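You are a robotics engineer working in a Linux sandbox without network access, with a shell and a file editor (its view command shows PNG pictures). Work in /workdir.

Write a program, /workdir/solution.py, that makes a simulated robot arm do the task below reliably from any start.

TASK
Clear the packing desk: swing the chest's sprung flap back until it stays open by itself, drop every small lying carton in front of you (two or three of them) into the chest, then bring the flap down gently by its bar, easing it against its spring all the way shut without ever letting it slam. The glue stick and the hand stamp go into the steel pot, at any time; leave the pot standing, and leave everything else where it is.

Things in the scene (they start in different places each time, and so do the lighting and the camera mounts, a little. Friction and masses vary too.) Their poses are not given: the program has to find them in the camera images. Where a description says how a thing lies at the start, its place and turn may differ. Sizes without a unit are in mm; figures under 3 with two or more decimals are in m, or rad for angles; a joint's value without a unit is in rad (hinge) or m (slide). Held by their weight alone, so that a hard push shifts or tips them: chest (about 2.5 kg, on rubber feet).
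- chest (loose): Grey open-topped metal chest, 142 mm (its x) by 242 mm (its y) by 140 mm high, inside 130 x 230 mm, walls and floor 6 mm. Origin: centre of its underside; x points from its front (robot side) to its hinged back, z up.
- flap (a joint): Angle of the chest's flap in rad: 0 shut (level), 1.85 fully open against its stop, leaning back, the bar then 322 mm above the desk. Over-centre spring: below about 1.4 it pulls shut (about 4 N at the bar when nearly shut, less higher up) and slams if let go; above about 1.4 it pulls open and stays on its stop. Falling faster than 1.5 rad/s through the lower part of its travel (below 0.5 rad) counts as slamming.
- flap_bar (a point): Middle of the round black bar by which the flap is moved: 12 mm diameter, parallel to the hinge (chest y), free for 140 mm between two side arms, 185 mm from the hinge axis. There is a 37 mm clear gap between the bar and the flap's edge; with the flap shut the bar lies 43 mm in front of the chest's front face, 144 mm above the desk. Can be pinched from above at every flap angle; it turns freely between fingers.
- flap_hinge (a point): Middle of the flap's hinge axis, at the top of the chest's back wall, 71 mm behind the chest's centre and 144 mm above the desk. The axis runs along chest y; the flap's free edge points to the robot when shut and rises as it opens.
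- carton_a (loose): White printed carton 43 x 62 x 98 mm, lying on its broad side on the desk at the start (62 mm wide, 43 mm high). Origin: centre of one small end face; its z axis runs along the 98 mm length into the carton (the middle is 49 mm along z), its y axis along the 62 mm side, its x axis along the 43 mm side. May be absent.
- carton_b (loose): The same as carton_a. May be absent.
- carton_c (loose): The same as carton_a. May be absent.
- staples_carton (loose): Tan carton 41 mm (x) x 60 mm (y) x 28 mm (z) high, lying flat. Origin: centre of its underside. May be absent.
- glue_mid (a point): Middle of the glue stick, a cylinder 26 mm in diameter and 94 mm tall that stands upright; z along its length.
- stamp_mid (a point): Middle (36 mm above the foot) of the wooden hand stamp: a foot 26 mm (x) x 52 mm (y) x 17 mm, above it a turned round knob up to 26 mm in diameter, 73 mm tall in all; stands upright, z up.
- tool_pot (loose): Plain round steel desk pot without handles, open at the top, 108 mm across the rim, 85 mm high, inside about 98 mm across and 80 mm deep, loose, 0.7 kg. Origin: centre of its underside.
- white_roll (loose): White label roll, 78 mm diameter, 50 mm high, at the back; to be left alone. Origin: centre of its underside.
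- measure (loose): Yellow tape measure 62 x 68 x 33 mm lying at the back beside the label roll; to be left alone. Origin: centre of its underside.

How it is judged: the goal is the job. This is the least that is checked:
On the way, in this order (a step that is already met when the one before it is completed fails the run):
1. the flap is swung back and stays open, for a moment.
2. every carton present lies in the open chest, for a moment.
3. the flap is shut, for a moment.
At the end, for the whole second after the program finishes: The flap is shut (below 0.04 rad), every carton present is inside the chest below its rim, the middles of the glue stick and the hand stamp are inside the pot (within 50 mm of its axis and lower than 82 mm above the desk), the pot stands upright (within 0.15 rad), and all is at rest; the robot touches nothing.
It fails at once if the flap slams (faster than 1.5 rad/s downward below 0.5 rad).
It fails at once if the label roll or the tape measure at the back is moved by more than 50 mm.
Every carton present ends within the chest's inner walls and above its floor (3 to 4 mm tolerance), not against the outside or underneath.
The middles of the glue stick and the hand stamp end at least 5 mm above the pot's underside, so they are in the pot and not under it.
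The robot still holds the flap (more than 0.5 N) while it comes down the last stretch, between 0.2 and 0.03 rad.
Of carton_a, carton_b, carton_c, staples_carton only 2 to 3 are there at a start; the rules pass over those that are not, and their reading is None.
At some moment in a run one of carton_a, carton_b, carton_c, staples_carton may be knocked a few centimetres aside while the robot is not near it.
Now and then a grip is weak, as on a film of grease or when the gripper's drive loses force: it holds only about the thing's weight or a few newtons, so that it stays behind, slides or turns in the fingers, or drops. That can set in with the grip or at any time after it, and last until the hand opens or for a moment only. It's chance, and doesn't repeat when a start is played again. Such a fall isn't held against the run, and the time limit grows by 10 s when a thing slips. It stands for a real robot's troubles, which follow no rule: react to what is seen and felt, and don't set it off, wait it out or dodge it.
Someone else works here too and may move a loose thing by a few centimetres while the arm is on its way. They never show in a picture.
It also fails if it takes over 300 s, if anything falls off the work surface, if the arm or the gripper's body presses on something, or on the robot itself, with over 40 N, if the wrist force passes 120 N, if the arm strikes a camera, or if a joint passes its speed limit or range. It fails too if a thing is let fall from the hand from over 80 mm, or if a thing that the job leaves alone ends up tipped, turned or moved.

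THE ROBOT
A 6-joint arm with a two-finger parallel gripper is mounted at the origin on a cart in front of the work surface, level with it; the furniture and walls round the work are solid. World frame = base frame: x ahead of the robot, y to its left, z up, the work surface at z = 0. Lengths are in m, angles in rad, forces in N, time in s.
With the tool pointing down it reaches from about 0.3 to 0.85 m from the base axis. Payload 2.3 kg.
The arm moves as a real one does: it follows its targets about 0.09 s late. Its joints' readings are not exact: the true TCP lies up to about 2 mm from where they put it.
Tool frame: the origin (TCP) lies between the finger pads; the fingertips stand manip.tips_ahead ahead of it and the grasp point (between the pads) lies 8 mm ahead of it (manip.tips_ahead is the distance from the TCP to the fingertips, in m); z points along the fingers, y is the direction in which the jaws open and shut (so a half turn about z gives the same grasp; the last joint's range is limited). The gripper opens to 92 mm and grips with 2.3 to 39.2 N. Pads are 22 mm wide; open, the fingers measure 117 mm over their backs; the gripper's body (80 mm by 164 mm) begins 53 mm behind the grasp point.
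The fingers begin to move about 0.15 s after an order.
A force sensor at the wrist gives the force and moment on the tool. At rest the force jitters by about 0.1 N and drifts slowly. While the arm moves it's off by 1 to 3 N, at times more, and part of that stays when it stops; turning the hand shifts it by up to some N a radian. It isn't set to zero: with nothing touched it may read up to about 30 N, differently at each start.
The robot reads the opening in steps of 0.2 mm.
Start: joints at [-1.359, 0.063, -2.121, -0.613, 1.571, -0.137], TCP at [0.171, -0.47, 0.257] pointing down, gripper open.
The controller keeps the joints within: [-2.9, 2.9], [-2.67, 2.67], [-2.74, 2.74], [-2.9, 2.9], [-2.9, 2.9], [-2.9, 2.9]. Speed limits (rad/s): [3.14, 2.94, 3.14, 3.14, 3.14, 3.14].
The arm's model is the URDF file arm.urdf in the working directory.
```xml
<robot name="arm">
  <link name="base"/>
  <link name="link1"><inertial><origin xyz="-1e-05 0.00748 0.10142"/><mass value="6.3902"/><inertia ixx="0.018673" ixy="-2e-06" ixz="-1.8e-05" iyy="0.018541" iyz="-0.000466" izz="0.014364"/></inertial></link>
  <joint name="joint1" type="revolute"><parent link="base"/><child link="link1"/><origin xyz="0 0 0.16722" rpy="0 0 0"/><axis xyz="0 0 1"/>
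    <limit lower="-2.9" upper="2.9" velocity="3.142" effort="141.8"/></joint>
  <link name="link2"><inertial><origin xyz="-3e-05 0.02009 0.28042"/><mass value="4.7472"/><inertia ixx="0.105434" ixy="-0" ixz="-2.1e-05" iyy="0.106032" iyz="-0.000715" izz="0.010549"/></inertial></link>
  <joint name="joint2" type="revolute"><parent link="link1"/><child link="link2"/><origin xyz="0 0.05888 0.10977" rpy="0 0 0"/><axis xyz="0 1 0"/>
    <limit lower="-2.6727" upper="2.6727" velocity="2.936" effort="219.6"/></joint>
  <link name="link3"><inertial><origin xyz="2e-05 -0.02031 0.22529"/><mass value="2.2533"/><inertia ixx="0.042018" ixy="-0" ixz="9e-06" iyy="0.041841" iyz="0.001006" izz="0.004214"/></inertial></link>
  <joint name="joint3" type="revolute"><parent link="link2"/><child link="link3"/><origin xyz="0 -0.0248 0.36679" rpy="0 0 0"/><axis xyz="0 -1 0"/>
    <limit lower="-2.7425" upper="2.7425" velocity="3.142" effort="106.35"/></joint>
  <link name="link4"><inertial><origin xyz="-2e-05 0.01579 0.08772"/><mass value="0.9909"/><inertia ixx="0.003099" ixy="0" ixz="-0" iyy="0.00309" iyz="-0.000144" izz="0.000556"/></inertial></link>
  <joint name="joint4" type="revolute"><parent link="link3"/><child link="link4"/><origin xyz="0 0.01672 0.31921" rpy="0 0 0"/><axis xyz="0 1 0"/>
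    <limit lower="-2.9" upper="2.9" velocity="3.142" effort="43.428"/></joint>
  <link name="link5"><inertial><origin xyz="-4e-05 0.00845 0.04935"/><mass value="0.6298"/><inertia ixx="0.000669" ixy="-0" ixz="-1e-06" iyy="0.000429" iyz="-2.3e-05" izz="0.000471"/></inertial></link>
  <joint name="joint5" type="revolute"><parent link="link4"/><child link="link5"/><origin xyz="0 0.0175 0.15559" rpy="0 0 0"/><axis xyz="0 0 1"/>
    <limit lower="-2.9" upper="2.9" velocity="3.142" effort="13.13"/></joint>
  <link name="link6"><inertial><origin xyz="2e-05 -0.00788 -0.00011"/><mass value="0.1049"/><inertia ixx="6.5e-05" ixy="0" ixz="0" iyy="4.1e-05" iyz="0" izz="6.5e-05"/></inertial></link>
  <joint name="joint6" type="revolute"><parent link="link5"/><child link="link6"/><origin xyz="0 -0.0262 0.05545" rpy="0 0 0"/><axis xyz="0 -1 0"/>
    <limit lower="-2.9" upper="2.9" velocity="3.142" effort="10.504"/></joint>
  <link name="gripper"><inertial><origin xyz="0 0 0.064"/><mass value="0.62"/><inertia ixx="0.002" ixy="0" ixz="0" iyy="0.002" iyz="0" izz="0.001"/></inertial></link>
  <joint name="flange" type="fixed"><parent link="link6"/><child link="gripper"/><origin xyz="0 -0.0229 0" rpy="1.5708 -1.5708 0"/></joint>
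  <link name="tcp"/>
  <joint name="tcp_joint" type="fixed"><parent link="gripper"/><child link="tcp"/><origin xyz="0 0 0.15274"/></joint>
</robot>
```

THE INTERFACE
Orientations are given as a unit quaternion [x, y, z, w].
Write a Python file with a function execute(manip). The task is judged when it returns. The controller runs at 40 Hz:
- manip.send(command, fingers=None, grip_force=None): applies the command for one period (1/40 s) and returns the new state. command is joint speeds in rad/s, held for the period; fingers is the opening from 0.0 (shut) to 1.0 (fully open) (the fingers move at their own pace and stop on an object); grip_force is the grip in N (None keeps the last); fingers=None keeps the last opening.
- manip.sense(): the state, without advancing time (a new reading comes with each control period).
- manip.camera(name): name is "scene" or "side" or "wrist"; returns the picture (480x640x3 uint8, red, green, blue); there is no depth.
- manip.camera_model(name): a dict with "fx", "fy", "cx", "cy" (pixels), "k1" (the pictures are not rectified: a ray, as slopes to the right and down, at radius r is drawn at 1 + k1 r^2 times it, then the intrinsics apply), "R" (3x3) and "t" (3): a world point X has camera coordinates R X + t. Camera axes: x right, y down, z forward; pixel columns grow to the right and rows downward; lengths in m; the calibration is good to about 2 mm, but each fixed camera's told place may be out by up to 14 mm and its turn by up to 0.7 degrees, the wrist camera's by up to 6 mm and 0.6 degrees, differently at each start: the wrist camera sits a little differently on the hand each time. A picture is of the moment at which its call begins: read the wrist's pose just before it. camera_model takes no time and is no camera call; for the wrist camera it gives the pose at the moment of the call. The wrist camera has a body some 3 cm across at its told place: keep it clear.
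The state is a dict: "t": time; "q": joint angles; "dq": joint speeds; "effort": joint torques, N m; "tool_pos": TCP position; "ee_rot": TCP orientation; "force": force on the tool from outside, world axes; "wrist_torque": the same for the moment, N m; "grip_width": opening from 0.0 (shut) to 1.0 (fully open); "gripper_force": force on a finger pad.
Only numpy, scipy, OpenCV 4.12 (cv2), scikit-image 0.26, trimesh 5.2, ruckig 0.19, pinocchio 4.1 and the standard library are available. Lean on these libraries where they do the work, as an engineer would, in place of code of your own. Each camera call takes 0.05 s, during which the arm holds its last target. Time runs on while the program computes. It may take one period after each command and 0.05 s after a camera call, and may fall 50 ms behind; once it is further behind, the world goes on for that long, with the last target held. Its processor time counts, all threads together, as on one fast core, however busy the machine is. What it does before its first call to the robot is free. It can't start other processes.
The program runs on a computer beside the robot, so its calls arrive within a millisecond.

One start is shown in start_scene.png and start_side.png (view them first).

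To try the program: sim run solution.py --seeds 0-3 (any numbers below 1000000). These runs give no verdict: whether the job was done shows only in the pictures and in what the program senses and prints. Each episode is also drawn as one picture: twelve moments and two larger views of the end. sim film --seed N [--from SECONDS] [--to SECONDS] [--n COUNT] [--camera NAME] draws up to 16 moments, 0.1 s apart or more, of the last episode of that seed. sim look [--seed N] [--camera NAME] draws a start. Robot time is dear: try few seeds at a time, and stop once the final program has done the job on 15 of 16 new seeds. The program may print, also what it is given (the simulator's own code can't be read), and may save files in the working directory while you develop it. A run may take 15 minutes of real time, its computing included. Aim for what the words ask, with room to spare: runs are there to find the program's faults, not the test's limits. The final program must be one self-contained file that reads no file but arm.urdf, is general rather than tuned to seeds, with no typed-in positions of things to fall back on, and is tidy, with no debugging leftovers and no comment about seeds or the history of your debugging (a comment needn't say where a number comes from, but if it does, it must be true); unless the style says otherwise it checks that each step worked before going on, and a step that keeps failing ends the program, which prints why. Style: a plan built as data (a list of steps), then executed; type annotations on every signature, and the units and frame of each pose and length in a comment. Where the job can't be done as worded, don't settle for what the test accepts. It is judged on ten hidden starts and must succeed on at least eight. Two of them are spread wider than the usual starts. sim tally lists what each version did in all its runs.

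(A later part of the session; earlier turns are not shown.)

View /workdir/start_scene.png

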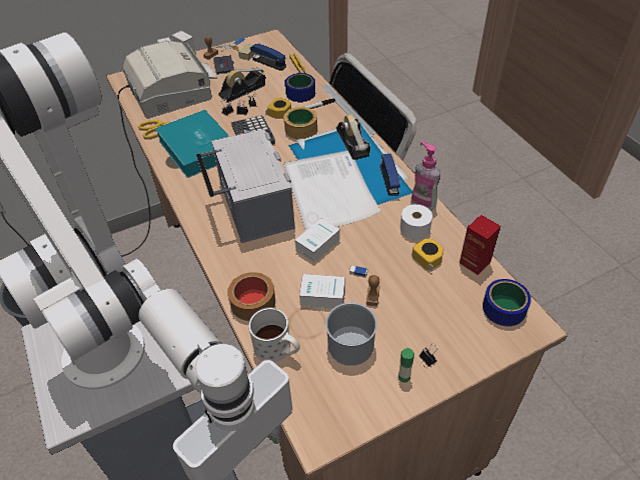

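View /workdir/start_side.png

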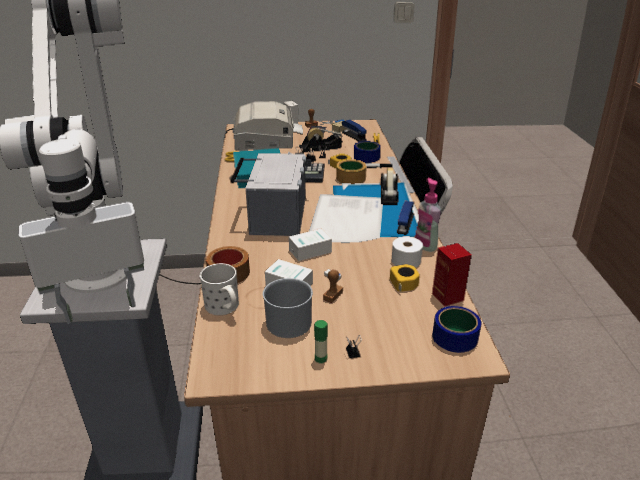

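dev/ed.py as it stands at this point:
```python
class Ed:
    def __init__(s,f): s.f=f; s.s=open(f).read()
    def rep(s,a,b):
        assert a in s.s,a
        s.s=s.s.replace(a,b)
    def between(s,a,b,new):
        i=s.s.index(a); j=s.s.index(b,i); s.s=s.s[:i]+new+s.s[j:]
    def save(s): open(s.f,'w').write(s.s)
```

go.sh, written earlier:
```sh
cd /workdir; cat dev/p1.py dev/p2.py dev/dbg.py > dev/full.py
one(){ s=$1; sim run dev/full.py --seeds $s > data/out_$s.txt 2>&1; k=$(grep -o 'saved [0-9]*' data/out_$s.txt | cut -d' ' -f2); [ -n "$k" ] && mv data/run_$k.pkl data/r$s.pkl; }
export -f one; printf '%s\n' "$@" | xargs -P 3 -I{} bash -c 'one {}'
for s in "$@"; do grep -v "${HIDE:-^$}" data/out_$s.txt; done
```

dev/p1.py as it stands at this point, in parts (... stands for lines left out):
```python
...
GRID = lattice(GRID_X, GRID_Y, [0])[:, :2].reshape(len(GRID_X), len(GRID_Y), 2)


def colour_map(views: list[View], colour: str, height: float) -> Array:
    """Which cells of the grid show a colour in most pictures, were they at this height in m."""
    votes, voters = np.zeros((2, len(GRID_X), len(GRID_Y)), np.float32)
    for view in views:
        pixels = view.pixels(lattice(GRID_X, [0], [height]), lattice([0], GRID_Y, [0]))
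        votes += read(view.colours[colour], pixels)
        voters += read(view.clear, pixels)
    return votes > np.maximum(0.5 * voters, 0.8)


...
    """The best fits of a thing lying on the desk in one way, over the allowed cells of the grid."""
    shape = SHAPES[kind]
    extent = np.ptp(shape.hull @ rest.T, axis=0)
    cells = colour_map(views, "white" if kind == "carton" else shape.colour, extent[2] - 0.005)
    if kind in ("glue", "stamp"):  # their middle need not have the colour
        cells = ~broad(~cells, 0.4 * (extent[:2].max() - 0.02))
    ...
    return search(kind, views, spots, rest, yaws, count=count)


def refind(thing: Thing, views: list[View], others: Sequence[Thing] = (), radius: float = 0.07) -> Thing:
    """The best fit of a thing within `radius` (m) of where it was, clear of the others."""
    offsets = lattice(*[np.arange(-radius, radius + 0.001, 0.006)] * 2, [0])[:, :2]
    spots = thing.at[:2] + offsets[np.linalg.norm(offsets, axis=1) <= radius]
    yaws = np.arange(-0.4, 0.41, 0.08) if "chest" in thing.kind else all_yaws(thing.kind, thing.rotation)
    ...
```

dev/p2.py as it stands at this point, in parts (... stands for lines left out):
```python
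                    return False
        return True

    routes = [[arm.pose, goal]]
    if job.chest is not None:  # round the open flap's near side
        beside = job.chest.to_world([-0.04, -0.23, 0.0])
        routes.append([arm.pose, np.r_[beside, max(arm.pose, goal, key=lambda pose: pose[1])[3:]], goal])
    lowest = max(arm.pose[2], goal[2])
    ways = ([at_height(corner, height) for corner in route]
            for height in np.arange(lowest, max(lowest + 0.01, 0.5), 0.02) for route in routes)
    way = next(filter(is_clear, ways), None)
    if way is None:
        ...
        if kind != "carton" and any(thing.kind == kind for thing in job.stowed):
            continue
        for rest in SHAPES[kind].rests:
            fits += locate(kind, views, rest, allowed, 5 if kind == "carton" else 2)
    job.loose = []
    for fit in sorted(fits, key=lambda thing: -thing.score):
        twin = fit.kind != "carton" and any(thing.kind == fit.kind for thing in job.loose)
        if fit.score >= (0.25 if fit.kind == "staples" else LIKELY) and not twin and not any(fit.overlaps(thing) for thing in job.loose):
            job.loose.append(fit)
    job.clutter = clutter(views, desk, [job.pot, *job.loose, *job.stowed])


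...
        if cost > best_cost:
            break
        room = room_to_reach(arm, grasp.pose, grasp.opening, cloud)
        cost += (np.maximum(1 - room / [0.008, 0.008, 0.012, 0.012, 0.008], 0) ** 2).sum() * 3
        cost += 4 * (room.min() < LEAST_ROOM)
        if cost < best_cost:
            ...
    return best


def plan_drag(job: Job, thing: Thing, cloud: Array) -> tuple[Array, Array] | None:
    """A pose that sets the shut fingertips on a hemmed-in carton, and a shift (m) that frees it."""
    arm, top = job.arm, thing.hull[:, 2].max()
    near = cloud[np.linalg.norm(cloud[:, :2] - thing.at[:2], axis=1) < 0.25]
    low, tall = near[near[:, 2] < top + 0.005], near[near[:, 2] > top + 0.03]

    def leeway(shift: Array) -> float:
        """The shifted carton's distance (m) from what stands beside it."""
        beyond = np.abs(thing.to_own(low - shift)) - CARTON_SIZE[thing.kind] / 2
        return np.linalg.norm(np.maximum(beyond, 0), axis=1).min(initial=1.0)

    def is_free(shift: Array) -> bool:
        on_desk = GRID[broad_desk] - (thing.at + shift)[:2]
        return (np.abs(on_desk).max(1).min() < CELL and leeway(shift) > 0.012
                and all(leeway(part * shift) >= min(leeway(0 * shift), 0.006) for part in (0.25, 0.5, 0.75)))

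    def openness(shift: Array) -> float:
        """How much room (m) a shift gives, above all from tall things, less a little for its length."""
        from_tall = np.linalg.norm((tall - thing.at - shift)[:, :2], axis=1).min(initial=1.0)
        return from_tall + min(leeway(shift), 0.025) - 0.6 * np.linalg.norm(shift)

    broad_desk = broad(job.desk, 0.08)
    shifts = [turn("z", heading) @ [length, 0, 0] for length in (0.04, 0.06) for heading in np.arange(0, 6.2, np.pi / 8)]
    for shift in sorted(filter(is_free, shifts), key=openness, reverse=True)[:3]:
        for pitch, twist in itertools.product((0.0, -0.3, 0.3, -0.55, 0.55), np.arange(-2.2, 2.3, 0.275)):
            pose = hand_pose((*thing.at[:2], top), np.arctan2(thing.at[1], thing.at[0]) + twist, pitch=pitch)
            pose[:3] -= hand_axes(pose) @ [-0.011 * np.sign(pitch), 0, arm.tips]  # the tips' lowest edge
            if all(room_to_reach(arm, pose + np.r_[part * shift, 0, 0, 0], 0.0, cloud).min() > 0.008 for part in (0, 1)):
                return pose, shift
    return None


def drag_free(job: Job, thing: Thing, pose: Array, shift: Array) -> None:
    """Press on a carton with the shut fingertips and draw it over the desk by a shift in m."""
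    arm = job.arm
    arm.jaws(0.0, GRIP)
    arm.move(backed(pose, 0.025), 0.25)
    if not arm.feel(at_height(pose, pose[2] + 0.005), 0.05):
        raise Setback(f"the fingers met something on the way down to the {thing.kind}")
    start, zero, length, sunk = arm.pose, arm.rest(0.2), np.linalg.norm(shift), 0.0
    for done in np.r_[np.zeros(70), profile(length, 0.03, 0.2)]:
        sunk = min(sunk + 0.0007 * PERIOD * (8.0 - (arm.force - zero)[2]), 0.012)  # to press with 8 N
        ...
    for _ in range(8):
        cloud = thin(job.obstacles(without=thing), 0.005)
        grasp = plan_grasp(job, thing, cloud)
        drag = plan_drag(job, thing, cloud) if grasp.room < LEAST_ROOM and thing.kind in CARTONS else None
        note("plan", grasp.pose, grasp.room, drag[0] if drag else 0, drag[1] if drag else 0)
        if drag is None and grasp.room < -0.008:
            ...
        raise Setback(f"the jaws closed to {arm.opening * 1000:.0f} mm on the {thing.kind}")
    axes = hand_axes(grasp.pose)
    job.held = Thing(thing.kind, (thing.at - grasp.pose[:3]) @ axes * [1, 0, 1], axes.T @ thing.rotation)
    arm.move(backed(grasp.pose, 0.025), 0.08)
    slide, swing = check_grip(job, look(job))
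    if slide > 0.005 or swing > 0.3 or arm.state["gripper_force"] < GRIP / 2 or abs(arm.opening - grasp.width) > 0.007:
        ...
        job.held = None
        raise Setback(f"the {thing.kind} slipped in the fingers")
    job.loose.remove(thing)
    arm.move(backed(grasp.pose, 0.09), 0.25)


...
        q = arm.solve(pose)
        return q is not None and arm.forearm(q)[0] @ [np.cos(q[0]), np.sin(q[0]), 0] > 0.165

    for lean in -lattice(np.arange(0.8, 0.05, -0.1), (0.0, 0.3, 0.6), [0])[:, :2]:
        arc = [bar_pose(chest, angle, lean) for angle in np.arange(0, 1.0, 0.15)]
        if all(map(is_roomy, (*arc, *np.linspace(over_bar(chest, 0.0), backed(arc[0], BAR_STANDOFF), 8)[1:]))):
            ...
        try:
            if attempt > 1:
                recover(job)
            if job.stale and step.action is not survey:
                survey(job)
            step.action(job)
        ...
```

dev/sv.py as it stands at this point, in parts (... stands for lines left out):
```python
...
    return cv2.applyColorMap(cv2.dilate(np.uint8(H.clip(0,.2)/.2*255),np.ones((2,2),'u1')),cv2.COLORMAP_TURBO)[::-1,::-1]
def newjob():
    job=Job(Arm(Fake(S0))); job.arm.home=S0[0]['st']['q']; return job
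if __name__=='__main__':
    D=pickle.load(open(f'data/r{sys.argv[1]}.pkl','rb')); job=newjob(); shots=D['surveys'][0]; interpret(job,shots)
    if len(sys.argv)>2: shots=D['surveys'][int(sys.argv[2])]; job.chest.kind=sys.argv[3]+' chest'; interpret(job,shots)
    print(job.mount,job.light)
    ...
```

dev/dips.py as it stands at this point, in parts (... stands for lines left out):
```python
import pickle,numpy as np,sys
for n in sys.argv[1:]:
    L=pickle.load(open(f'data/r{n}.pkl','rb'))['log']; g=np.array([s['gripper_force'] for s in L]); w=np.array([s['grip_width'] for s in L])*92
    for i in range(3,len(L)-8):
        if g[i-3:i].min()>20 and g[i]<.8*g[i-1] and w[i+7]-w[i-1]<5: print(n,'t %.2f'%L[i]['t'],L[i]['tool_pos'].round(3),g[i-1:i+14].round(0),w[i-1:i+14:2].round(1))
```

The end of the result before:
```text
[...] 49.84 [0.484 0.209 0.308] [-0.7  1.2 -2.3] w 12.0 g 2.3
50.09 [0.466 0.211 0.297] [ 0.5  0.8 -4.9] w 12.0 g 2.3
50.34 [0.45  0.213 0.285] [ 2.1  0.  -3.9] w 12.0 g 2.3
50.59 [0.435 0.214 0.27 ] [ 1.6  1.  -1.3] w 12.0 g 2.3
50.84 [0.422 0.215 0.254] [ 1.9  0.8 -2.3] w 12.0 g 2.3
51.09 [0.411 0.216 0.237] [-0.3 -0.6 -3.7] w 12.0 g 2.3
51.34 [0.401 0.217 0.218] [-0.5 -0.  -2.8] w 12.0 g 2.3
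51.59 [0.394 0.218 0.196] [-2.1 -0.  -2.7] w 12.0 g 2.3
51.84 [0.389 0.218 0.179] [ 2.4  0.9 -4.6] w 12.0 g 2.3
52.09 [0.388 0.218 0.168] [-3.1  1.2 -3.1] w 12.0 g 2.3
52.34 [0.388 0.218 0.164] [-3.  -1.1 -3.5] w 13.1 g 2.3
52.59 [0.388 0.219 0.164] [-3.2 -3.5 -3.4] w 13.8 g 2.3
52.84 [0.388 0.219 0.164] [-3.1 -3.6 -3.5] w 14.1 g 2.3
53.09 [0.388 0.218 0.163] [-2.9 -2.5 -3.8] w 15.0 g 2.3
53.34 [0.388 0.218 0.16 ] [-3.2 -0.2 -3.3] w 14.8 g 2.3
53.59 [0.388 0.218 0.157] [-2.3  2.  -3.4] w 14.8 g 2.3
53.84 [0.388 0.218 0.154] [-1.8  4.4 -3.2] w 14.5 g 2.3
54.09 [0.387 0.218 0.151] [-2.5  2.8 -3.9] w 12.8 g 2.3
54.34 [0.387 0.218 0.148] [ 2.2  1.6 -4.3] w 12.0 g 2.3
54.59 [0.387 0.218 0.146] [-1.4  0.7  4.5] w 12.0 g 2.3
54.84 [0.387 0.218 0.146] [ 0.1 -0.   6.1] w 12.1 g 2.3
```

```bash
cd /workdir; cat > dev/drop.py <<'E'

_hd=has_dropped; CNT={}
def has_dropped(job):
    k=job.held.kind; CNT[k]=CNT.get(k,0)+1
    if CNT[k]==WHEN.get(k):
        w=job.arm.opening; job.arm.jaws(w+.008,wait=False); job.arm.rest(.3); job.arm.jaws(0.0); print('   FAKE DROP',k,job.arm.pose[:3])
    return _hd(job)
E
(cat dev/drop.py; echo "WHEN=dict(stamp=35,glue=30)") > dev/dropA.py; (cat dev/drop.py; echo "WHEN=dict(carton=35,staples=40)") > dev/dropB.py
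export HIDE='track\|inpot\|lean\|plan'; EXTRA=dev/dropA.py bash dev/go.sh 1 18; EXTRA=dev/dropB.py bash dev/go.sh 4
```

```text
seed 1: ran (184.05 s, 29.6 s of it while the program computed)
  peaks (forces smoothed over 0.04 s; joint_speed as a share of its limit): {'wrist_N': 1.85, 'joint_speed': 0.7}; upsets: ['staples_carton knocked at 44.2 s']
  printed:
       survey 10.3s [('shut chest', [0.45, 0.308, 0.0], 0.14, 0.64), ('pot', [0.349, -0.359, 0.0], 0.0, 0.76), ('carton', [0.455, 0.093, 0.022], 2.4, 0.82), ('glue', [0.488, -0.39, 0.047], 0.0, 0.73), ('staples', [0.676, -0.062, 0.014], 2.98, 0.67), ('stamp', [0.648, -0.194, 0.037], 2.87, 0.59)]
     20.6 s  survey the desk: done
       [35.3] grip 0.702 0.702 0.0 0.0
       FAKE DROP stamp [ 0.6126 -0.2156  0.191 ]
     37.8 s  put the stamp into the pot, try 1: the stamp fell from the hand
       survey 7.5s [('shut chest', [0.45, 0.308, 0.0], 0.14, 0.64), ('pot', [0.349, -0.359, 0.0], 0.0, 0.76), ('carton', [0.455, 0.093, 0.022], 2.4, 0.82), ('glue', [0.488, -0.39, 0.047], 0.0, 0.73), ('staples', [0.635, 0.003, 0.014], 2.98, 0.56), ('stamp', [0.637, -0.112, 0.021], 2.79, 0.49)]
       [74.2] grip 0.479 0.538 0.0 -0.05
       [77.8] grip 0.381 0.456 0.0 -0.1
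     82.8 s  put the stamp into the pot: done
       [87.9] grip 0.644 0.644 0.0 0.0
       FAKE DROP glue [ 0.4766 -0.389   0.212 ]
     90.3 s  put the glue into the pot, try 1: the glue fell from the hand
       survey 5.6s [('shut chest', [0.45, 0.307, 0.0], 0.14, 0.64), ('pot', [0.349, -0.358, 0.0], 0.0, 0.66), ('carton', [0.455, 0.093, 0.022], 2.4, 0.82), ('staples', [0.635, 0.004, 0.014], 3.01, 0.66)]
    121.3 s  put the glue into the pot, try 2: the glue does not show in the pot
       survey 5.3s [('shut chest', [0.45, 0.308, 0.0], 0.14, 0.65), ('pot', [0.349, -0.359, 0.0], 0.0, 0.66), ('carton', [0.455, 0.093, 0.022], 2.4, 0.82), ('staples', [0.635, 0.004, 0.014], 3.01, 0.66)]
    151.9 s  put the glue into the pot, try 3: the glue does not show in the pot
       survey 5.4s [('shut chest', [0.45, 0.308, 0.0], 0.14, 0.65), ('pot', [0.349, -0.358, 0.0], 0.0, 0.66), ('carton', [0.455, 0.093, 0.022], 2.4, 0.82), ('staples', [0.635, 0.004, 0.014], 3.01, 0.66)]
    182.5 s  put the glue into the pot, try 4: the glue does not show in the pot
    Stopped: could not put the glue into the pot in 4 tries.
    saved 142017
seed 1 drawn, picture: /workdir/pics/film_16_1.png
1 run
seed 18: ran (124.3 s, 14.8 s of it while the program computed)
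  peaks (forces smoothed over 0.04 s; joint_speed as a share of its limit): {'wrist_N': 1.94, 'joint_speed': 0.68}; upsets: ['carton_c knocked at 8.6 s']
  printed:
       survey 9.7s [('shut chest', [0.466, 0.244, 0.0], -0.12, 0.62), ('pot', [0.375, -0.305, 0.0], 0.0, 0.78), ('glue', [0.501, -0.351, 0.047], 0.0, 0.72), ('staples', [0.434, -0.102, 0.014], 0.39, 0.6), ('stamp', [0.696, -0.164, 0.037], 1.49, 0.59)]
     20.6 s  survey the desk: done
       [33.0] grip 0.589 0.589 0.0 0.0
     35.2 s  put the stamp into the pot, try 1: the stamp slipped in the fingers
       [41.5] grip 0.54 0.54 0.0 0.0
       FAKE DROP stamp [ 0.6589 -0.1827  0.191 ]
     44.0 s  put the stamp into the pot, try 2: the stamp fell from the hand
       survey 7.2s [('shut chest', [0.465, 0.244, 0.0], -0.12, 0.62), ('pot', [0.375, -0.305, 0.0], 0.0, 0.78), ('carton', [0.545, -0.183, 0.022], 2.66, 0.84), ('glue', [0.501, -0.351, 0.047], 0.0, 0.72), ('staples', [0.434, -0.102, 0.014], 0.39, 0.61), ('stamp', [0.647, -0.171, 0.037], 2.08, 0.6)]
       [78.4] grip 0.603 0.603 0.0 0.0
       [81.2] grip 0.588 0.588 0.0 0.0
     87.3 s  put the stamp into the pot: done
       [92.4] grip 0.587 0.587 0.0 0.0
       FAKE DROP glue [ 0.4907 -0.3456  0.212 ]
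     94.8 s  put the glue into the pot, try 1: the glue fell from the hand
       survey 5.6s [('shut chest', [0.465, 0.244, 0.0], -0.12, 0.63), ('pot', [0.375, -0.305, 0.0], 0.0, 0.71), ('carton', [0.545, -0.183, 0.022], 2.66, 0.83), ('glue', [0.479, -0.284, 0.013], -2.58, 0.61), ('staples', [0.434, -0.102, 0.014], 0.39, 0.61)]
    122.1 s  put the glue into the pot, try 2: no clear way to [ 0.515 -0.341  0.13 ]
    122.5 s  put the glue into the pot, try 3: no clear way to [ 0.515 -0.341  0.13 ]
    122.9 s  put the glue into the pot, try 4: no clear way to [ 0.515 -0.341  0.13 ]
    Stopped: could not put the glue into the pot in 4 tries.
    saved 515631
seed 18 drawn, picture: /workdir/pics/film_17_18.png
1 run
seed 4: ran (225.87 s, 20.6 s of it while the program computed)
  peaks (forces smoothed over 0.04 s; joint_speed as a share of its limit): {'wrist_N': 12.58, 'joint_speed': 0.72}
  printed:
       survey 8.5s [('shut chest', [0.486, 0.231, 0.0], -0.12, 0.63), ('pot', [0.371, -0.332, 0.0], 0.0, 0.75), ('carton', [0.528, -0.004, 0.022], 1.29, 0.78), ('staples', [0.7, -0.116, 0.014], 2.07, 0.75), ('stamp', [0.625, -0.252, 0.037], 2.95, 0.63), ('glue', [0.568, -0.345, 0.047], 0.0, 0.59)]
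     20.6 s  survey the desk: done
       [35.8] grip 0.569 0.569 0.0 0.0
       [38.5] grip 0.574 0.587 0.0 -0.05
     44.4 s  put the stamp into the pot: done
       [49.6] grip 0.601 0.601 0.0 0.0
       [52.2] grip 0.615 0.625 0.002 0.0
     57.5 s  put the glue into the pot: done
       [72.3] flap [0.745 0.471]
     72.3 s  swing the flap open: done
       [79.2] grip 0.754 0.762 0.002 0.0
       FAKE DROP carton [ 0.5275 -0.0046  0.2207]
     82.1 s  put a carton into the chest, try 1: the carton fell from the hand
       survey 4.8s [('open chest', [0.486, 0.23, 0.0], -0.12, 0.69), ('pot', [0.371, -0.333, 0.0], 0.0, 0.65), ('staples', [0.7, -0.116, 0.014], 2.07, 0.75), ('carton', [0.474, 0.012, 0.031], 1.29, 0.75)]
       [116.2] grip 0.701 0.756 0.004 0.0
       [120.7] grip 0.754 0.765 0.002 0.0
       [128.0] inchest [0.38 0.39 0.82]
       [128.0] inchest [0.38 0.39 0.82]
    128.0 s  put a carton into the chest: done
       [134.9] grip 0.704 0.847 0.002 0.0
       FAKE DROP staples [ 0.68   -0.1087  0.203 ]
    137.8 s  put a staples into the chest, try 1: the staples fell from the hand
       survey 7.7s [('open chest', [0.486, 0.23, 0.0], -0.12, 0.7), ('pot', [0.371, -0.333, 0.0], 0.0, 0.66), ('staples', [0.679, -0.062, 0.014], 2.12, 0.76)]
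       [171.7] grip 0.742 0.767 0.002 0.0
       [175.7] grip 0.713 0.756 0.002 -0.05
       [182.8] inchest [0.45 0.56 0.85]
       [182.8] inchest [0.45 0.56 0.85]
    182.8 s  put a staples into the chest: done
       survey 4.3s [('open chest', [0.487, 0.23, 0.0], -0.12, 0.68), ('pot', [0.371, -0.333, 0.0], 0.0, 0.65)]
    203.7 s  see that the desk is clear: done
       [219.1] shut 0.003 [ 0.001 -0.    -0.001]
       [224.1] flap [0.31 0.68]
    224.1 s  ease the flap shut: done
    The desk is clear and the flap is shut.
    saved 1076889
seed 4 drawn, picture: /workdir/pics/film_18_4.png
1 run
```

```bash
cd /workdir; python3 dev/dips.py 1 18 4; sim film --seed 1 --from 89 --to 94 --n 12 --camera side; python3 dev/sv.py 18
```

View /workdir/o.png

View /workdir/pics/film_16_1.png

```text
18 t 32.17 [ 0.697 -0.164  0.07 ] [25. 15. 11. 10. 10. 10. 10. 10. 10. 10. 10. 10. 10. 10. 10.] [24.6 24.9 24.9 24.9 24.9 24.9 24.9 24.9]
picture: /workdir/pics/part_2_1.png
   survey 22.5s [('shut chest', [0.466, 0.244, 0.0], -0.12, 0.62), ('pot', [0.375, -0.305, 0.0], 0.0, 0.78), ('glue', [0.501, -0.351, 0.047], 0.0, 0.72), ('staples', [0.434, -0.102, 0.014], 0.39, 0.6), ('stamp', [0.696, -0.164, 0.037], 1.49, 0.59)]
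[-0.0003 -0.0008  0.0014 -0.0022 -0.0049  0.0006] Light(lit=array([4.973 , 0.1477, 0.1763], dtype=float32), shaded=array([4.973 , 0.167 , 0.1866], dtype=float32), shadow_depth=-0.6322727203369141)
glue [0.68 0.76 0.72 0.13 0.   0.72 0.   0.   0.   0.   0.06]
staples [0.6  0.72 0.76 0.8  0.03 0.05 0.03 0.66 0.22 0.32 0.4 ]
stamp [0.36 0.58 0.   0.77 0.65 0.69 0.52 0.   0.   0.   0.36]
```

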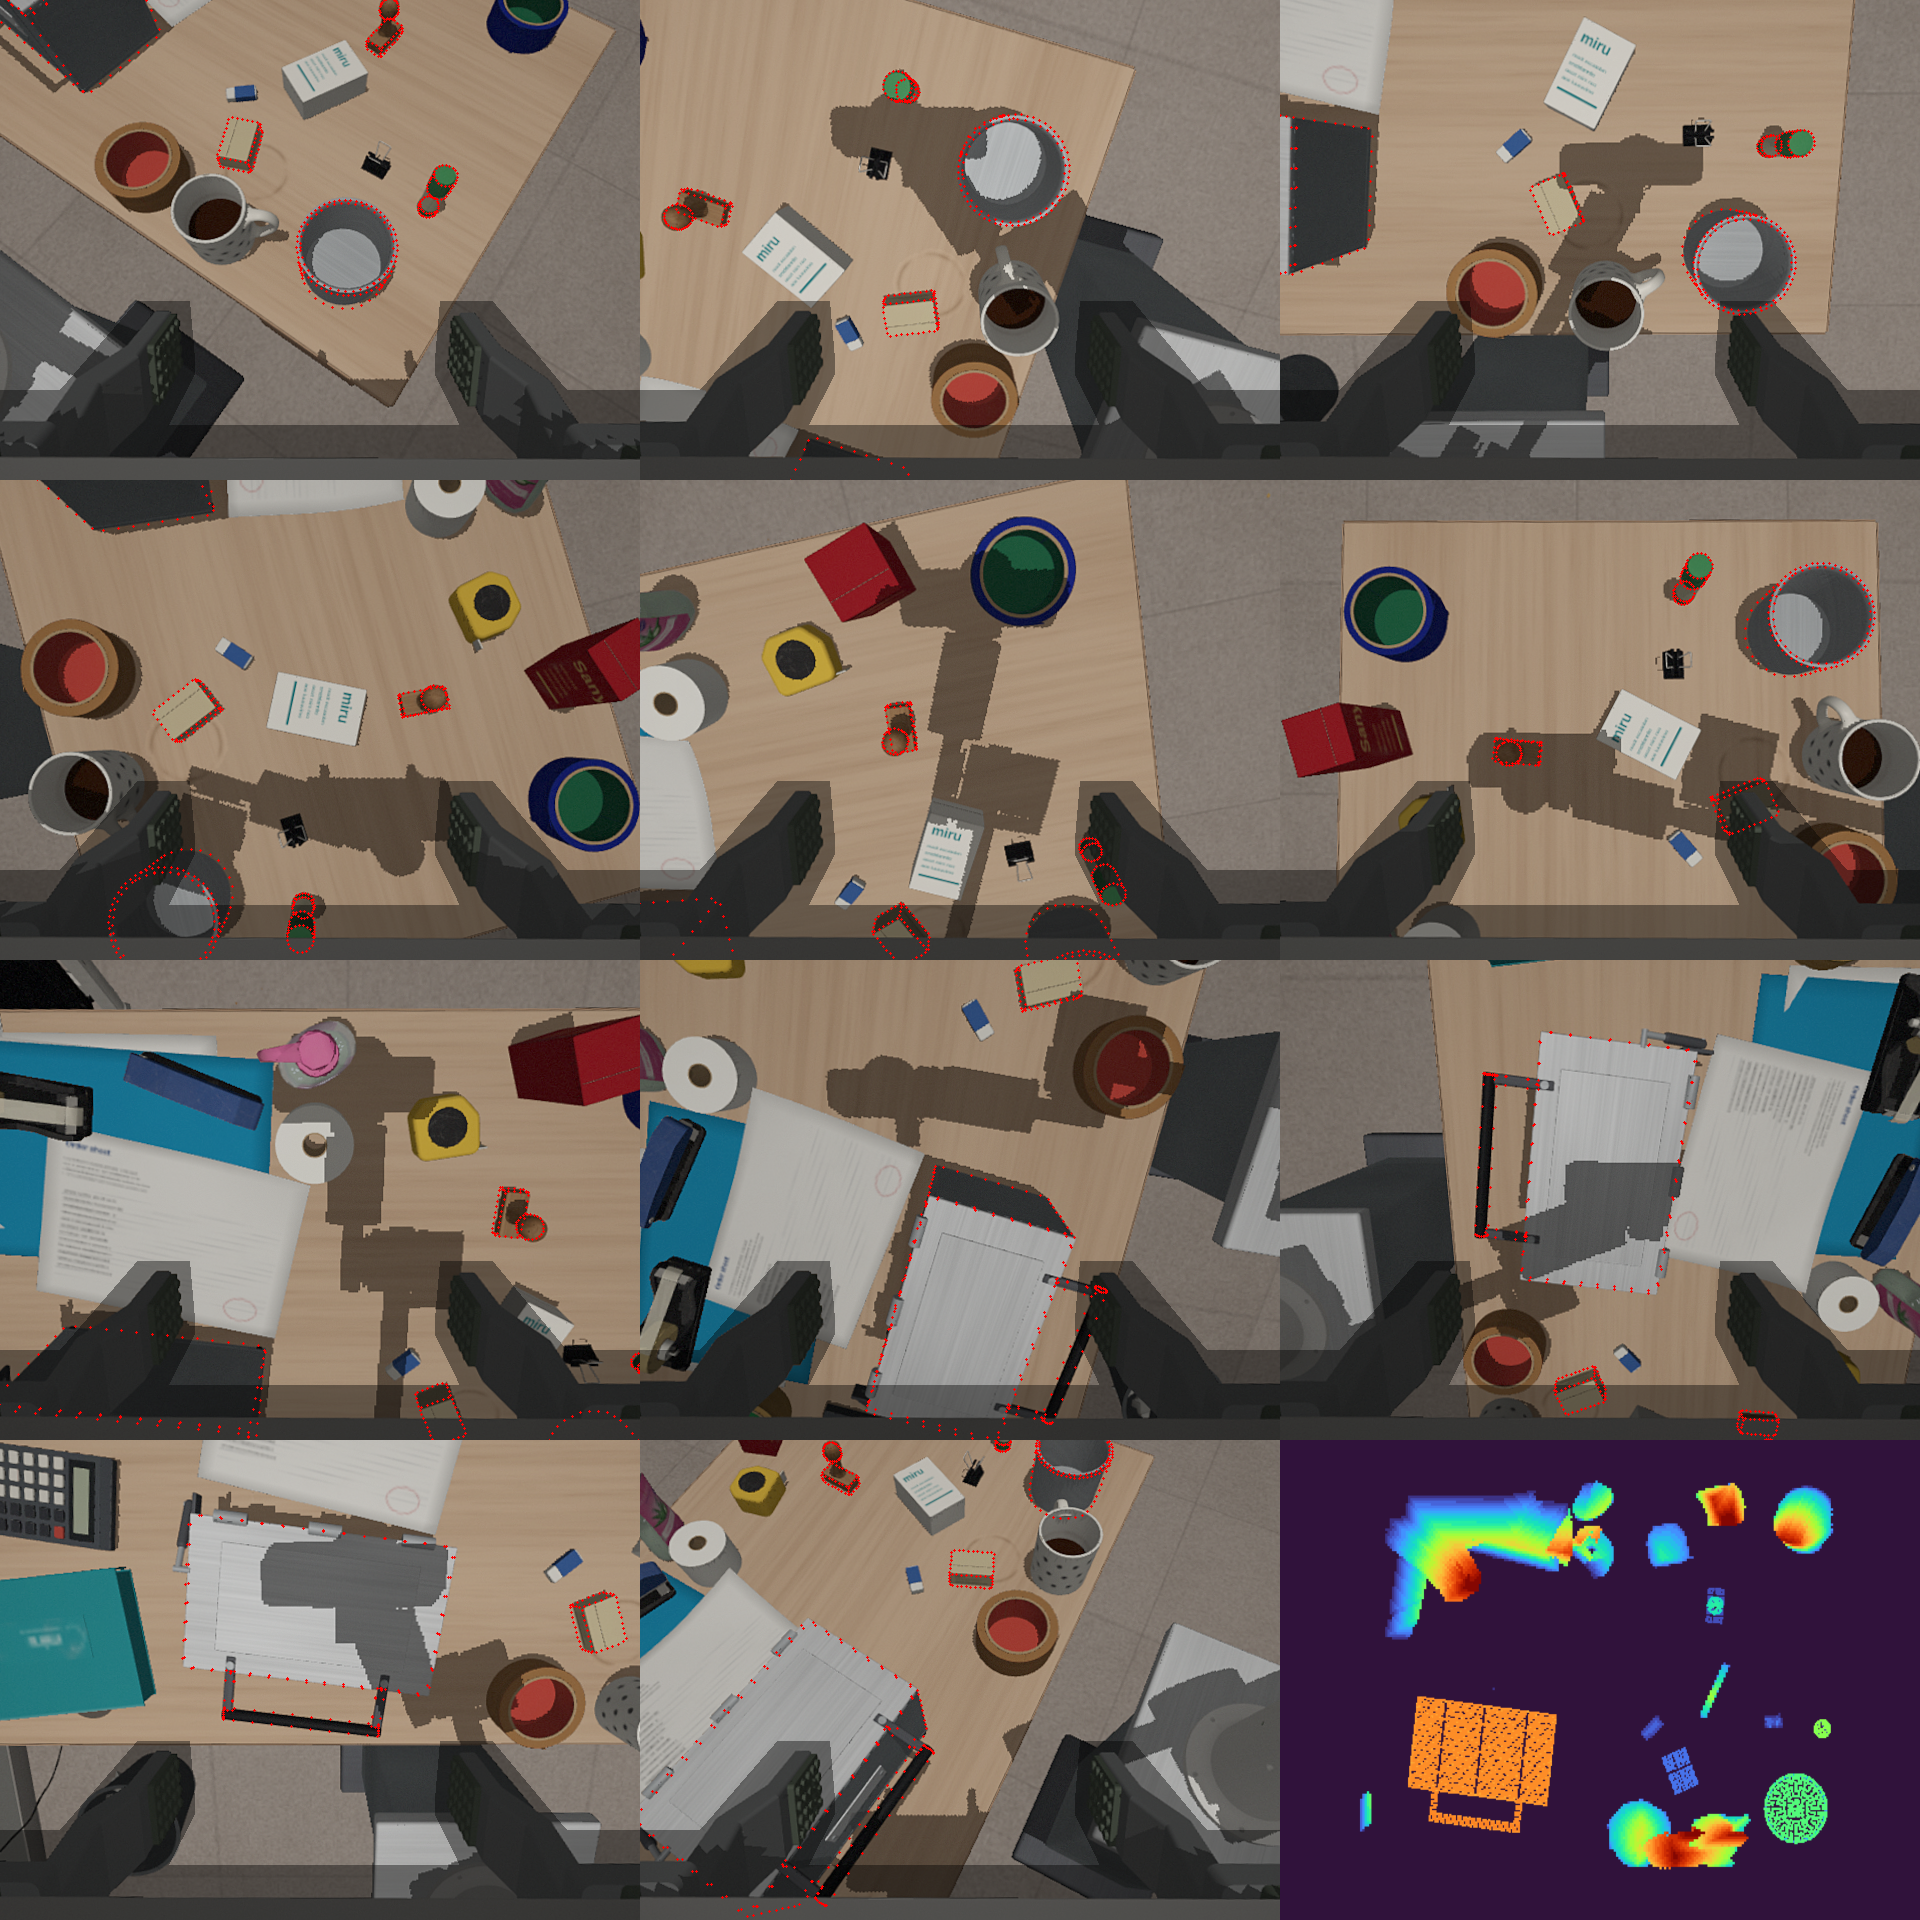

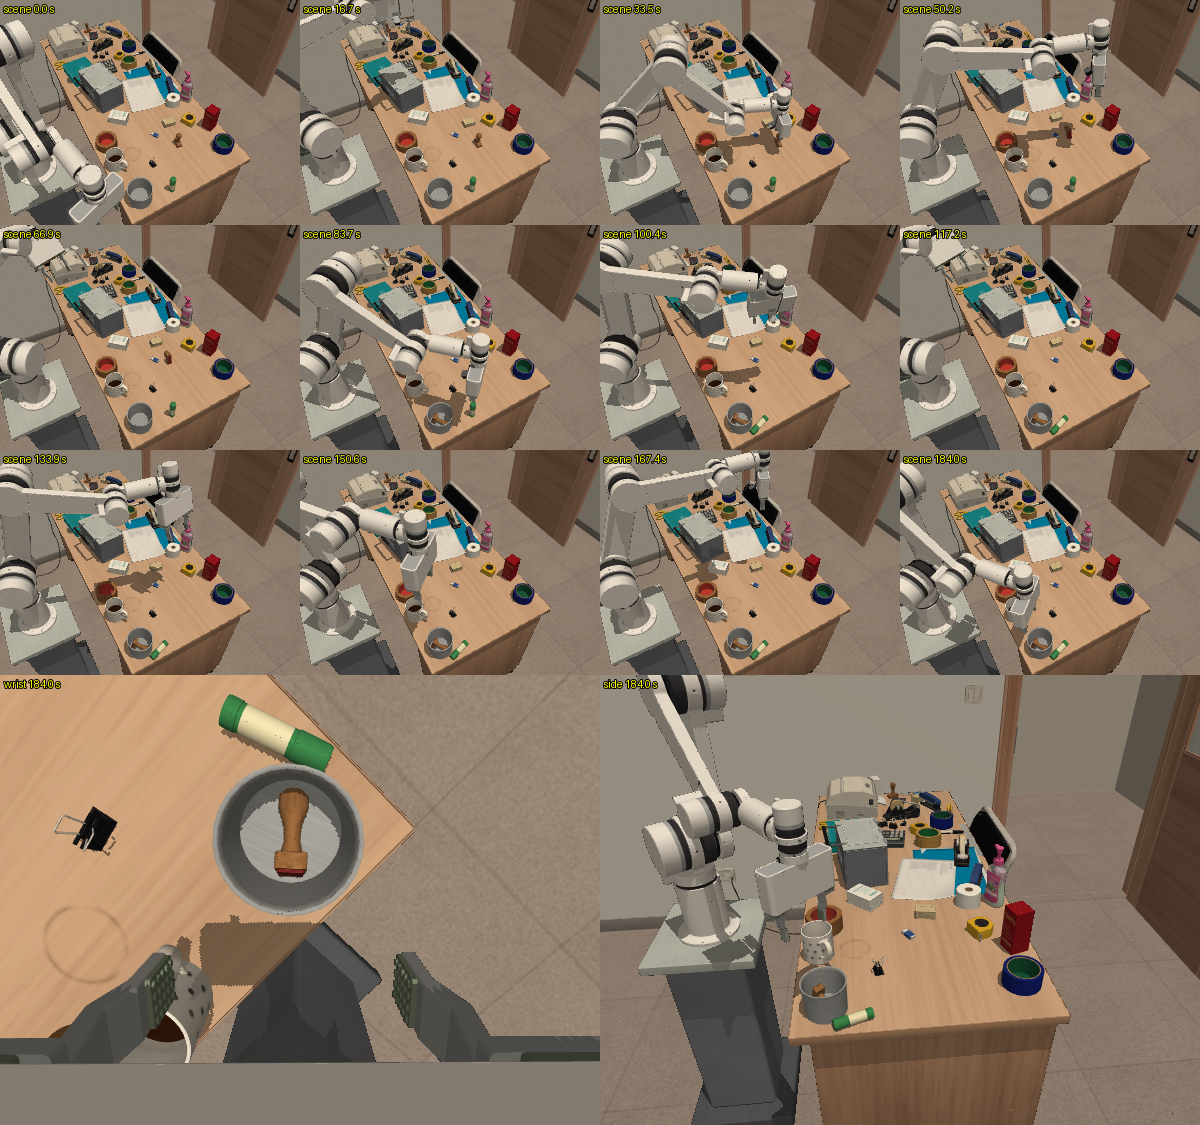

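```bash
cd /workdir; grep -h track data/out_*.txt | awk '{k=$3; s=$(NF-1); if(!(k in m)||s<m[k])m[k]=s; n[k]++} END{for(k in m)print k,m[k],n[k]}'; python3 - <<'E'
import sys; sys.path.insert(0,'dev')
from ed import Ed
e=Ed('dev/p1.py')
e.rep("return votes > np.maximum(0.5 * voters, 0.8)","return votes > np.maximum(share * voters, 0.8)")
e.rep('''def colour_map(views: list[View], colour: str, height: float) -> Array:
    """Which cells of the grid show a colour in most pictures, were they at this height in m."""''','''def colour_map(views: list[View], colour: str, height: float, share: float = 0.5) -> Array:
    """Which cells of the grid show a colour in over `share` of the pictures, were they at this height in m."""''')
e.rep('shape.colour, extent[2] - 0.005)','shape.colour, extent[2] - 0.005, 0.35)')
e.rep('''def refind(thing: Thing, views: list[View], others: Sequence[Thing] = (), radius: float = 0.07) -> Thing:
    """The best fit of a thing within `radius` (m) of where it was, clear of the others."""
''','''def best_seen(thing: Thing, views: list[View]) -> Thing:
    """The thing, rated up if three views show it well: it may be hidden in the rest, or have been moved."""
    scores = sorted(match(thing.shape, [view], thing.at[None], thing.rotation[None], 0.002)[0, 0] for view in views)
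    return replace(thing, score=max(thing.score, float(np.mean(scores[-3:])) - 0.15))


def refind(thing: Thing, views: list[View], others: Sequence[Thing] = ()) -> Thing:
    """The best fit of a thing near where it was, clear of the others."""
    radius = 0.06 if "chest" in thing.kind else 0.1  # m
''')
e.save()
e=Ed('dev/p2.py')
e.rep('''            fits += locate(kind, views, rest, allowed, 5 if kind == "carton" else 2)
''','''            fits += [best_seen(fit, views) for fit in locate(kind, views, rest, allowed, 5 if kind == "carton" else 3)]
''')
e.rep('(0.25 if fit.kind == "staples" else LIKELY)','LIKELY')
e.rep('''    job.clutter = clutter(''','''    note("rejected", *[f"{f.kind}{f.at.round(2)}{f.score:.2f}" for f in sorted(fits, key=lambda f: -f.score) if not any(f is t or f.overlaps(t) for t in job.loose)][:3])
    job.clutter = clutter(''')
e.between("    routes = [[arm.pose, goal]]","    lowest = max(arm.pose[2]",'''    routes = [[arm.pose, goal]]
    if job.chest is not None:  # round the open flap's near side
        beside = job.chest.to_world([-0.04, -0.23, 0.0])
        routes.append([arm.pose, np.r_[beside, max(arm.pose, goal, key=lambda pose: pose[1])[3:]], goal])
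    halfway = (arm.pose + goal) / 2  # upright and at an easy reach, where no joint is near its limit
    routes.append([arm.pose, hand_pose(halfway[:3] * 0.55 / np.linalg.norm(halfway[:2]), halfway[3]), goal])
''')
e.between('def plan_drag(','def drag_free','''def plan_drag(job: Job, thing: Thing, cloud: Array) -> tuple[Array, Array] | None:
    """A pose that sets the shut fingertips on a hemmed-in, lying thing, and a shift (m) that frees it."""
    arm, top = job.arm, thing.hull[:, 2].max()
    near = cloud[np.linalg.norm(cloud[:, :2] - thing.at[:2], axis=1) < 0.25]
    low, tall = near[near[:, 2] < top + 0.005], near[near[:, 2] > top + 0.03]
    off_desk = GRID[ndimage.binary_dilation(job.desk) & ~job.desk]

    def leeway(shift: Array) -> float:
        """The shifted thing's distance (m) from what stands beside it."""
        beyond = np.abs(thing.to_own(low - shift)) - thing.shape.hull.max(0)
        return np.linalg.norm(np.maximum(beyond, 0), axis=1).min(initial=1.0)

    def from_edge(shift: Array) -> float:
        """The shifted thing's distance (m) from the desk's edge."""
        return np.linalg.norm(off_desk - (thing.at + shift)[:2], axis=1).min()

    def is_free(shift: Array) -> bool:
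        return (from_edge(shift) >= min(from_edge(0 * shift), 0.08) and leeway(shift) > 0.012
                and all(leeway(part * shift) >= min(leeway(0 * shift), 0.006) for part in (0.25, 0.5, 0.75)))

    def openness(shift: Array) -> float:
        """How much room (m) a shift gives, above all from tall things, less a little for its length."""
        from_tall = np.linalg.norm((tall - thing.at - shift)[:, :2], axis=1).min(initial=1.0)
        return from_tall + min(leeway(shift), 0.025) - 0.6 * np.linalg.norm(shift)

    headings = np.arange(0, 6.2, np.pi / 8)
    if thing.kind == "glue":  # only along its length, or it would roll
        headings = np.arctan2(thing.rotation[1, 2], thing.rotation[0, 2]) + np.array([0, np.pi])
    shifts = [turn("z", heading) @ [length, 0, 0] for length in (0.04, 0.06, 0.08) for heading in headings]
    spot = next(handles(thing))[0]
    for shift in sorted(filter(is_free, shifts), key=openness, reverse=True)[:3]:
        for pitch, twist in itertools.product((0.0, -0.3, 0.3, -0.55, 0.55), np.arange(-2.2, 2.3, 0.275)):
            pose = hand_pose((*spot[:2], top), np.arctan2(spot[1], spot[0]) + twist, pitch=pitch)
            pose[:3] -= hand_axes(pose) @ [-0.011 * np.sign(pitch), 0, arm.tips]  # the tips' lowest edge
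            if all(room_to_reach(arm, pose + np.r_[part * shift, 0, 0, 0], 0.0, cloud).min() > 0.008 for part in (0, 1)):
                return pose, shift
    return None


''')
e.rep("Press on a carton with","Press on a thing with")
e.rep("if grasp.room < LEAST_ROOM and thing.kind in CARTONS else None","if grasp.room < LEAST_ROOM and np.ptp(thing.hull[:, 2]) < 0.065 else None")
e.rep("room / [0.008, 0.008, 0.012, 0.012, 0.008]","room / [0.011, 0.011, 0.012, 0.012, 0.008]")
e.rep("arm.move(backed(grasp.pose, 0.025), 0.08)","arm.move(at_height(grasp.pose, grasp.pose[2] + 0.025), 0.08)")
e.rep("arm.move(backed(grasp.pose, 0.09), 0.25)","arm.move(backed(arm.pose, 0.065), 0.25)")
e.rep("step.action is not survey:","step.action not in (survey, sweep):")
e.rep("for lean in -lattice(np.arange(0.8, 0.05, -0.1), (0.0, 0.3, 0.6), [0])[:, :2]:","for lean in -lattice(np.arange(0.8, -0.35, -0.1), (0.0, 0.3, 0.6), [0])[:, :2]:")
e.save()
E
cat > dev/t6.py <<'E'
exec(open('dev/sv.py').read().split("if __name__=='__main__':\n    D=")[0])
for n in sys.argv[1:]:
    D=pickle.load(open(f'data/r{n}.pkl','rb')); job=newjob(); print(n)
    for i,shots in enumerate(D['surveys']):
        if i and n in ('9','16','4'): job.chest.kind='open chest'
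        interpret(job,shots)
        for t in job.loose:
            c=thin(job.obstacles(t),.005); g=plan_grasp(job,t,c)
            if g.room<.006 or g.pose[5]: print('     ',t.kind,g.pose,g.room,plan_drag(job,t,c) if g.room<LEAST_ROOM else '')
E
export OMP_NUM_THREADS=1; (python3 dev/t6.py 1 12 > a.txt & python3 dev/t6.py 18 9 > b.txt & python3 dev/t6.py 4 16 8 > c.txt; wait); cat a.txt b.txt c.txt; rm a.txt b.txt c.txt
```

```text
shut 0.517 10
staples 0.737 9
open 0.538 19
pot 0.526 23
carton 0.809 24
glue 0.696 12
stamp 0.514 18
1
   [1.2] rejected carton[0.61 0.3  0.02]0.35 carton[0.6  0.29 0.03]0.30 carton[0.58 0.15 0.02]0.29
   survey 12.8s [('shut chest', [0.45, 0.308, 0.0], 0.14, 0.64), ('pot', [0.349, -0.359, 0.0], 0.0, 0.76), ('carton', [0.455, 0.093, 0.022], 2.4, 0.82), ('glue', [0.488, -0.39, 0.047], 0.0, 0.73), ('staples', [0.676, -0.062, 0.014], 2.98, 0.67), ('stamp', [0.648, -0.194, 0.037], 2.87, 0.59)]
   [1.2] rejected carton[0.61 0.3  0.02]0.35 carton[0.61 0.3  0.03]0.30 carton[0.58 0.15 0.02]0.29
   survey 8.8s [('shut chest', [0.45, 0.308, 0.0], 0.14, 0.64), ('pot', [0.349, -0.359, 0.0], 0.0, 0.76), ('carton', [0.455, 0.093, 0.022], 2.4, 0.82), ('glue', [0.488, -0.39, 0.047], 0.0, 0.73), ('staples', [0.635, 0.003, 0.014], 2.98, 0.56), ('stamp', [0.637, -0.112, 0.021], 2.79, 0.49)]
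   [1.2] rejected carton[0.61 0.3  0.02]0.35 glue[ 0.41 -0.41  0.01]0.34 carton[0.6  0.29 0.03]0.30
   survey 8.8s [('shut chest', [0.45, 0.308, 0.0], 0.14, 0.63), ('pot', [0.349, -0.359, 0.0], 0.0, 0.66), ('carton', [0.455, 0.093, 0.022], 2.4, 0.82), ('staples', [0.635, 0.004, 0.014], 3.01, 0.66)]
12
   [1.2] rejected carton[0.7  0.29 0.02]0.29 carton[0.65 0.3  0.02]0.28 carton[0.64 0.3  0.03]0.27
   survey 11.1s [('shut chest', [0.5, 0.208, 0.0], -0.09, 0.62), ('pot', [0.379, -0.374, 0.0], 0.0, 0.78), ('carton', [0.553, -0.111, 0.022], 1.35, 0.79), ('staples', [0.643, 0.012, 0.014], 2.59, 0.75), ('glue', [0.581, -0.409, 0.047], 0.0, 0.74), ('carton', [0.472, -0.021, 0.022], 0.58, 0.73), ('stamp', [0.634, -0.266, 0.037], -0.02, 0.63)]
18
   [1.2] rejected carton[0.61 0.3  0.02]0.34 carton[0.61 0.3  0.03]0.30 carton[0.58 0.15 0.02]0.28
   survey 12.5s [('shut chest', [0.466, 0.244, 0.0], -0.12, 0.62), ('pot', [0.375, -0.305, 0.0], 0.0, 0.78), ('glue', [0.501, -0.351, 0.047], 0.0, 0.72), ('staples', [0.434, -0.102, 0.014], 0.39, 0.61), ('stamp', [0.696, -0.164, 0.037], 1.49, 0.59)]
      staples [ 0.434  -0.1023  0.0175  0.3922  0.     -0.25  ] 0.007376459427177906 
   [1.2] rejected carton[0.62 0.31 0.02]0.35 carton[0.61 0.31 0.03]0.29 carton[0.58 0.15 0.02]0.28
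   survey 8.4s [('shut chest', [0.466, 0.244, 0.0], -0.12, 0.62), ('pot', [0.375, -0.305, 0.0], 0.0, 0.78), ('carton', [0.545, -0.183, 0.022], 2.66, 0.84), ('glue', [0.501, -0.351, 0.047], 0.0, 0.72), ('staples', [0.434, -0.102, 0.014], 0.39, 0.61), ('stamp', [0.647, -0.171, 0.037], 2.08, 0.6)]
      carton [ 0.545  -0.1833  0.031  -0.4801  0.     -0.25  ] 0.019827527925372124 
      staples [ 0.4451 -0.0977  0.0175  0.3922  0.     -0.25  ] 0.015587749890983105 
   [1.2] rejected carton[0.61 0.3  0.02]0.34 carton[0.61 0.3  0.03]0.30 carton[0.58 0.15 0.02]0.28
   survey 8.5s [('shut chest', [0.466, 0.244, 0.0], -0.12, 0.63), ('pot', [0.374, -0.306, 0.0], 0.0, 0.71), ('carton', [0.545, -0.183, 0.022], 2.66, 0.83), ('staples', [0.434, -0.102, 0.014], 0.39, 0.62), ('glue', [0.479, -0.284, 0.013], -2.58, 0.61)]
      carton [ 0.545  -0.1833  0.031  -0.4801  0.     -0.25  ] 0.019827527925372124 
      staples [ 0.4451 -0.0977  0.0175  0.3922  0.     -0.25  ] 0.015587749890983105 
      glue [ 0.479  -0.2837  0.0193 -1.0063  0.     -0.55  ] -0.006447676569223404 (array([ 0.474 , -0.2784,  0.0398, -0.8097,  0.    , -0.3   ]), array([ 0.0428, -0.0676,  0.    ]))
9
   [1.2] rejected carton[0.64 0.29 0.03]0.28 carton[0.69 0.29 0.02]0.28 carton[0.68 0.28 0.03]0.26
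   survey 10.9s [('shut chest', [0.513, 0.158, 0.0], 0.08, 0.67), ('pot', [0.46, -0.305, 0.0], 0.0, 0.8), ('carton', [0.481, -0.112, 0.022], 0.34, 0.81), ('carton', [0.688, -0.122, 0.022], 2.26, 0.8), ('staples', [0.571, -0.023, 0.014], 2.65, 0.77), ('glue', [0.636, -0.194, 0.047], 0.0, 0.69), ('stamp', [0.593, -0.338, 0.037], 1.7, 0.63)]
      carton [ 0.4805 -0.112   0.031   0.3413  0.     -0.25  ] 0.01944603957235813 
      carton [ 0.6723 -0.1033  0.031  -0.8827  0.      0.25  ] 0.009126942604780197 
      staples [ 0.5819 -0.0284  0.019  -0.4922  0.     -0.5   ] 0.013699407689273357 
   [1.2] rejected carton[0.66 0.3  0.02]0.37 carton[0.72 0.28 0.02]0.36 carton[0.68 0.29 0.02]0.35
   survey 7.1s [('open chest', [0.513, 0.158, 0.0], 0.08, 0.71), ('pot', [0.459, -0.305, 0.0], 0.0, 0.64)]
4
   [1.2] rejected carton[0.61 0.3  0.02]0.32 carton[0.67 0.3  0.02]0.29 carton[0.7  0.29 0.02]0.29
   survey 12.4s [('shut chest', [0.486, 0.231, 0.0], -0.12, 0.63), ('pot', [0.371, -0.332, 0.0], 0.0, 0.75), ('carton', [0.528, -0.004, 0.022], 1.29, 0.78), ('staples', [0.7, -0.116, 0.014], 2.07, 0.75), ('stamp', [0.625, -0.252, 0.037], 2.95, 0.63), ('glue', [0.568, -0.345, 0.047], 0.0, 0.59)]
   [1.2] rejected carton[0.64 0.29 0.03]0.36 carton[0.67 0.29 0.02]0.34 carton[0.64 0.3  0.02]0.34
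   survey 7.6s [('open chest', [0.487, 0.23, 0.0], -0.12, 0.69), ('pot', [0.371, -0.333, 0.0], 0.0, 0.65), ('staples', [0.7, -0.116, 0.014], 2.07, 0.75), ('carton', [0.474, 0.012, 0.031], 1.29, 0.75)]
   [1.2] rejected carton[0.64 0.29 0.03]0.36 carton[0.64 0.3  0.02]0.35 carton[0.67 0.29 0.02]0.34
   survey 7.6s [('open chest', [0.487, 0.23, 0.0], -0.12, 0.69), ('pot', [0.371, -0.333, 0.0], 0.0, 0.66), ('staples', [0.679, -0.062, 0.014], 2.12, 0.76)]
16
   [1.2] rejected carton[0.61 0.3  0.02]0.32 carton[0.58 0.15 0.02]0.30 carton[0.6  0.3  0.03]0.30
   survey 11.9s [('shut chest', [0.448, 0.292, 0.0], -0.04, 0.62), ('pot', [0.389, -0.365, 0.0], 0.0, 0.76), ('carton', [0.499, -0.005, 0.022], -0.01, 0.82), ('carton', [0.635, -0.109, 0.022], 2.26, 0.82), ('staples', [0.705, -0.05, 0.014], 2.09, 0.73), ('glue', [0.49, -0.311, 0.047], 0.0, 0.64), ('stamp', [0.622, -0.246, 0.037], -1.44, 0.59)]
   [1.2] rejected carton[0.58 0.15 0.02]0.32 carton[0.57 0.15 0.03]0.30 carton[0.64 0.29 0.03]0.29
   survey 7.9s [('open chest', [0.449, 0.292, 0.0], -0.04, 0.69), ('pot', [0.39, -0.366, 0.0], 0.0, 0.62)]
8
   [1.2] rejected carton[0.81 0.34 0.03]0.31 carton[0.65 0.3  0.02]0.31 carton[0.64 0.3  0.03]0.30
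   survey 10.9s [('shut chest', [0.502, 0.272, 0.0], 0.09, 0.65), ('pot', [0.421, -0.299, 0.0], 0.0, 0.8), ('carton', [0.476, -0.091, 0.022], 1.27, 0.86), ('glue', [0.589, -0.399, 0.047], 0.0, 0.74), ('staples', [0.587, -0.083, 0.014], 0.81, 0.69), ('stamp', [0.631, -0.191, 0.037], -2.68, 0.63), ('carton', [0.634, 0.039, 0.022], 1.51, 0.62)]
```

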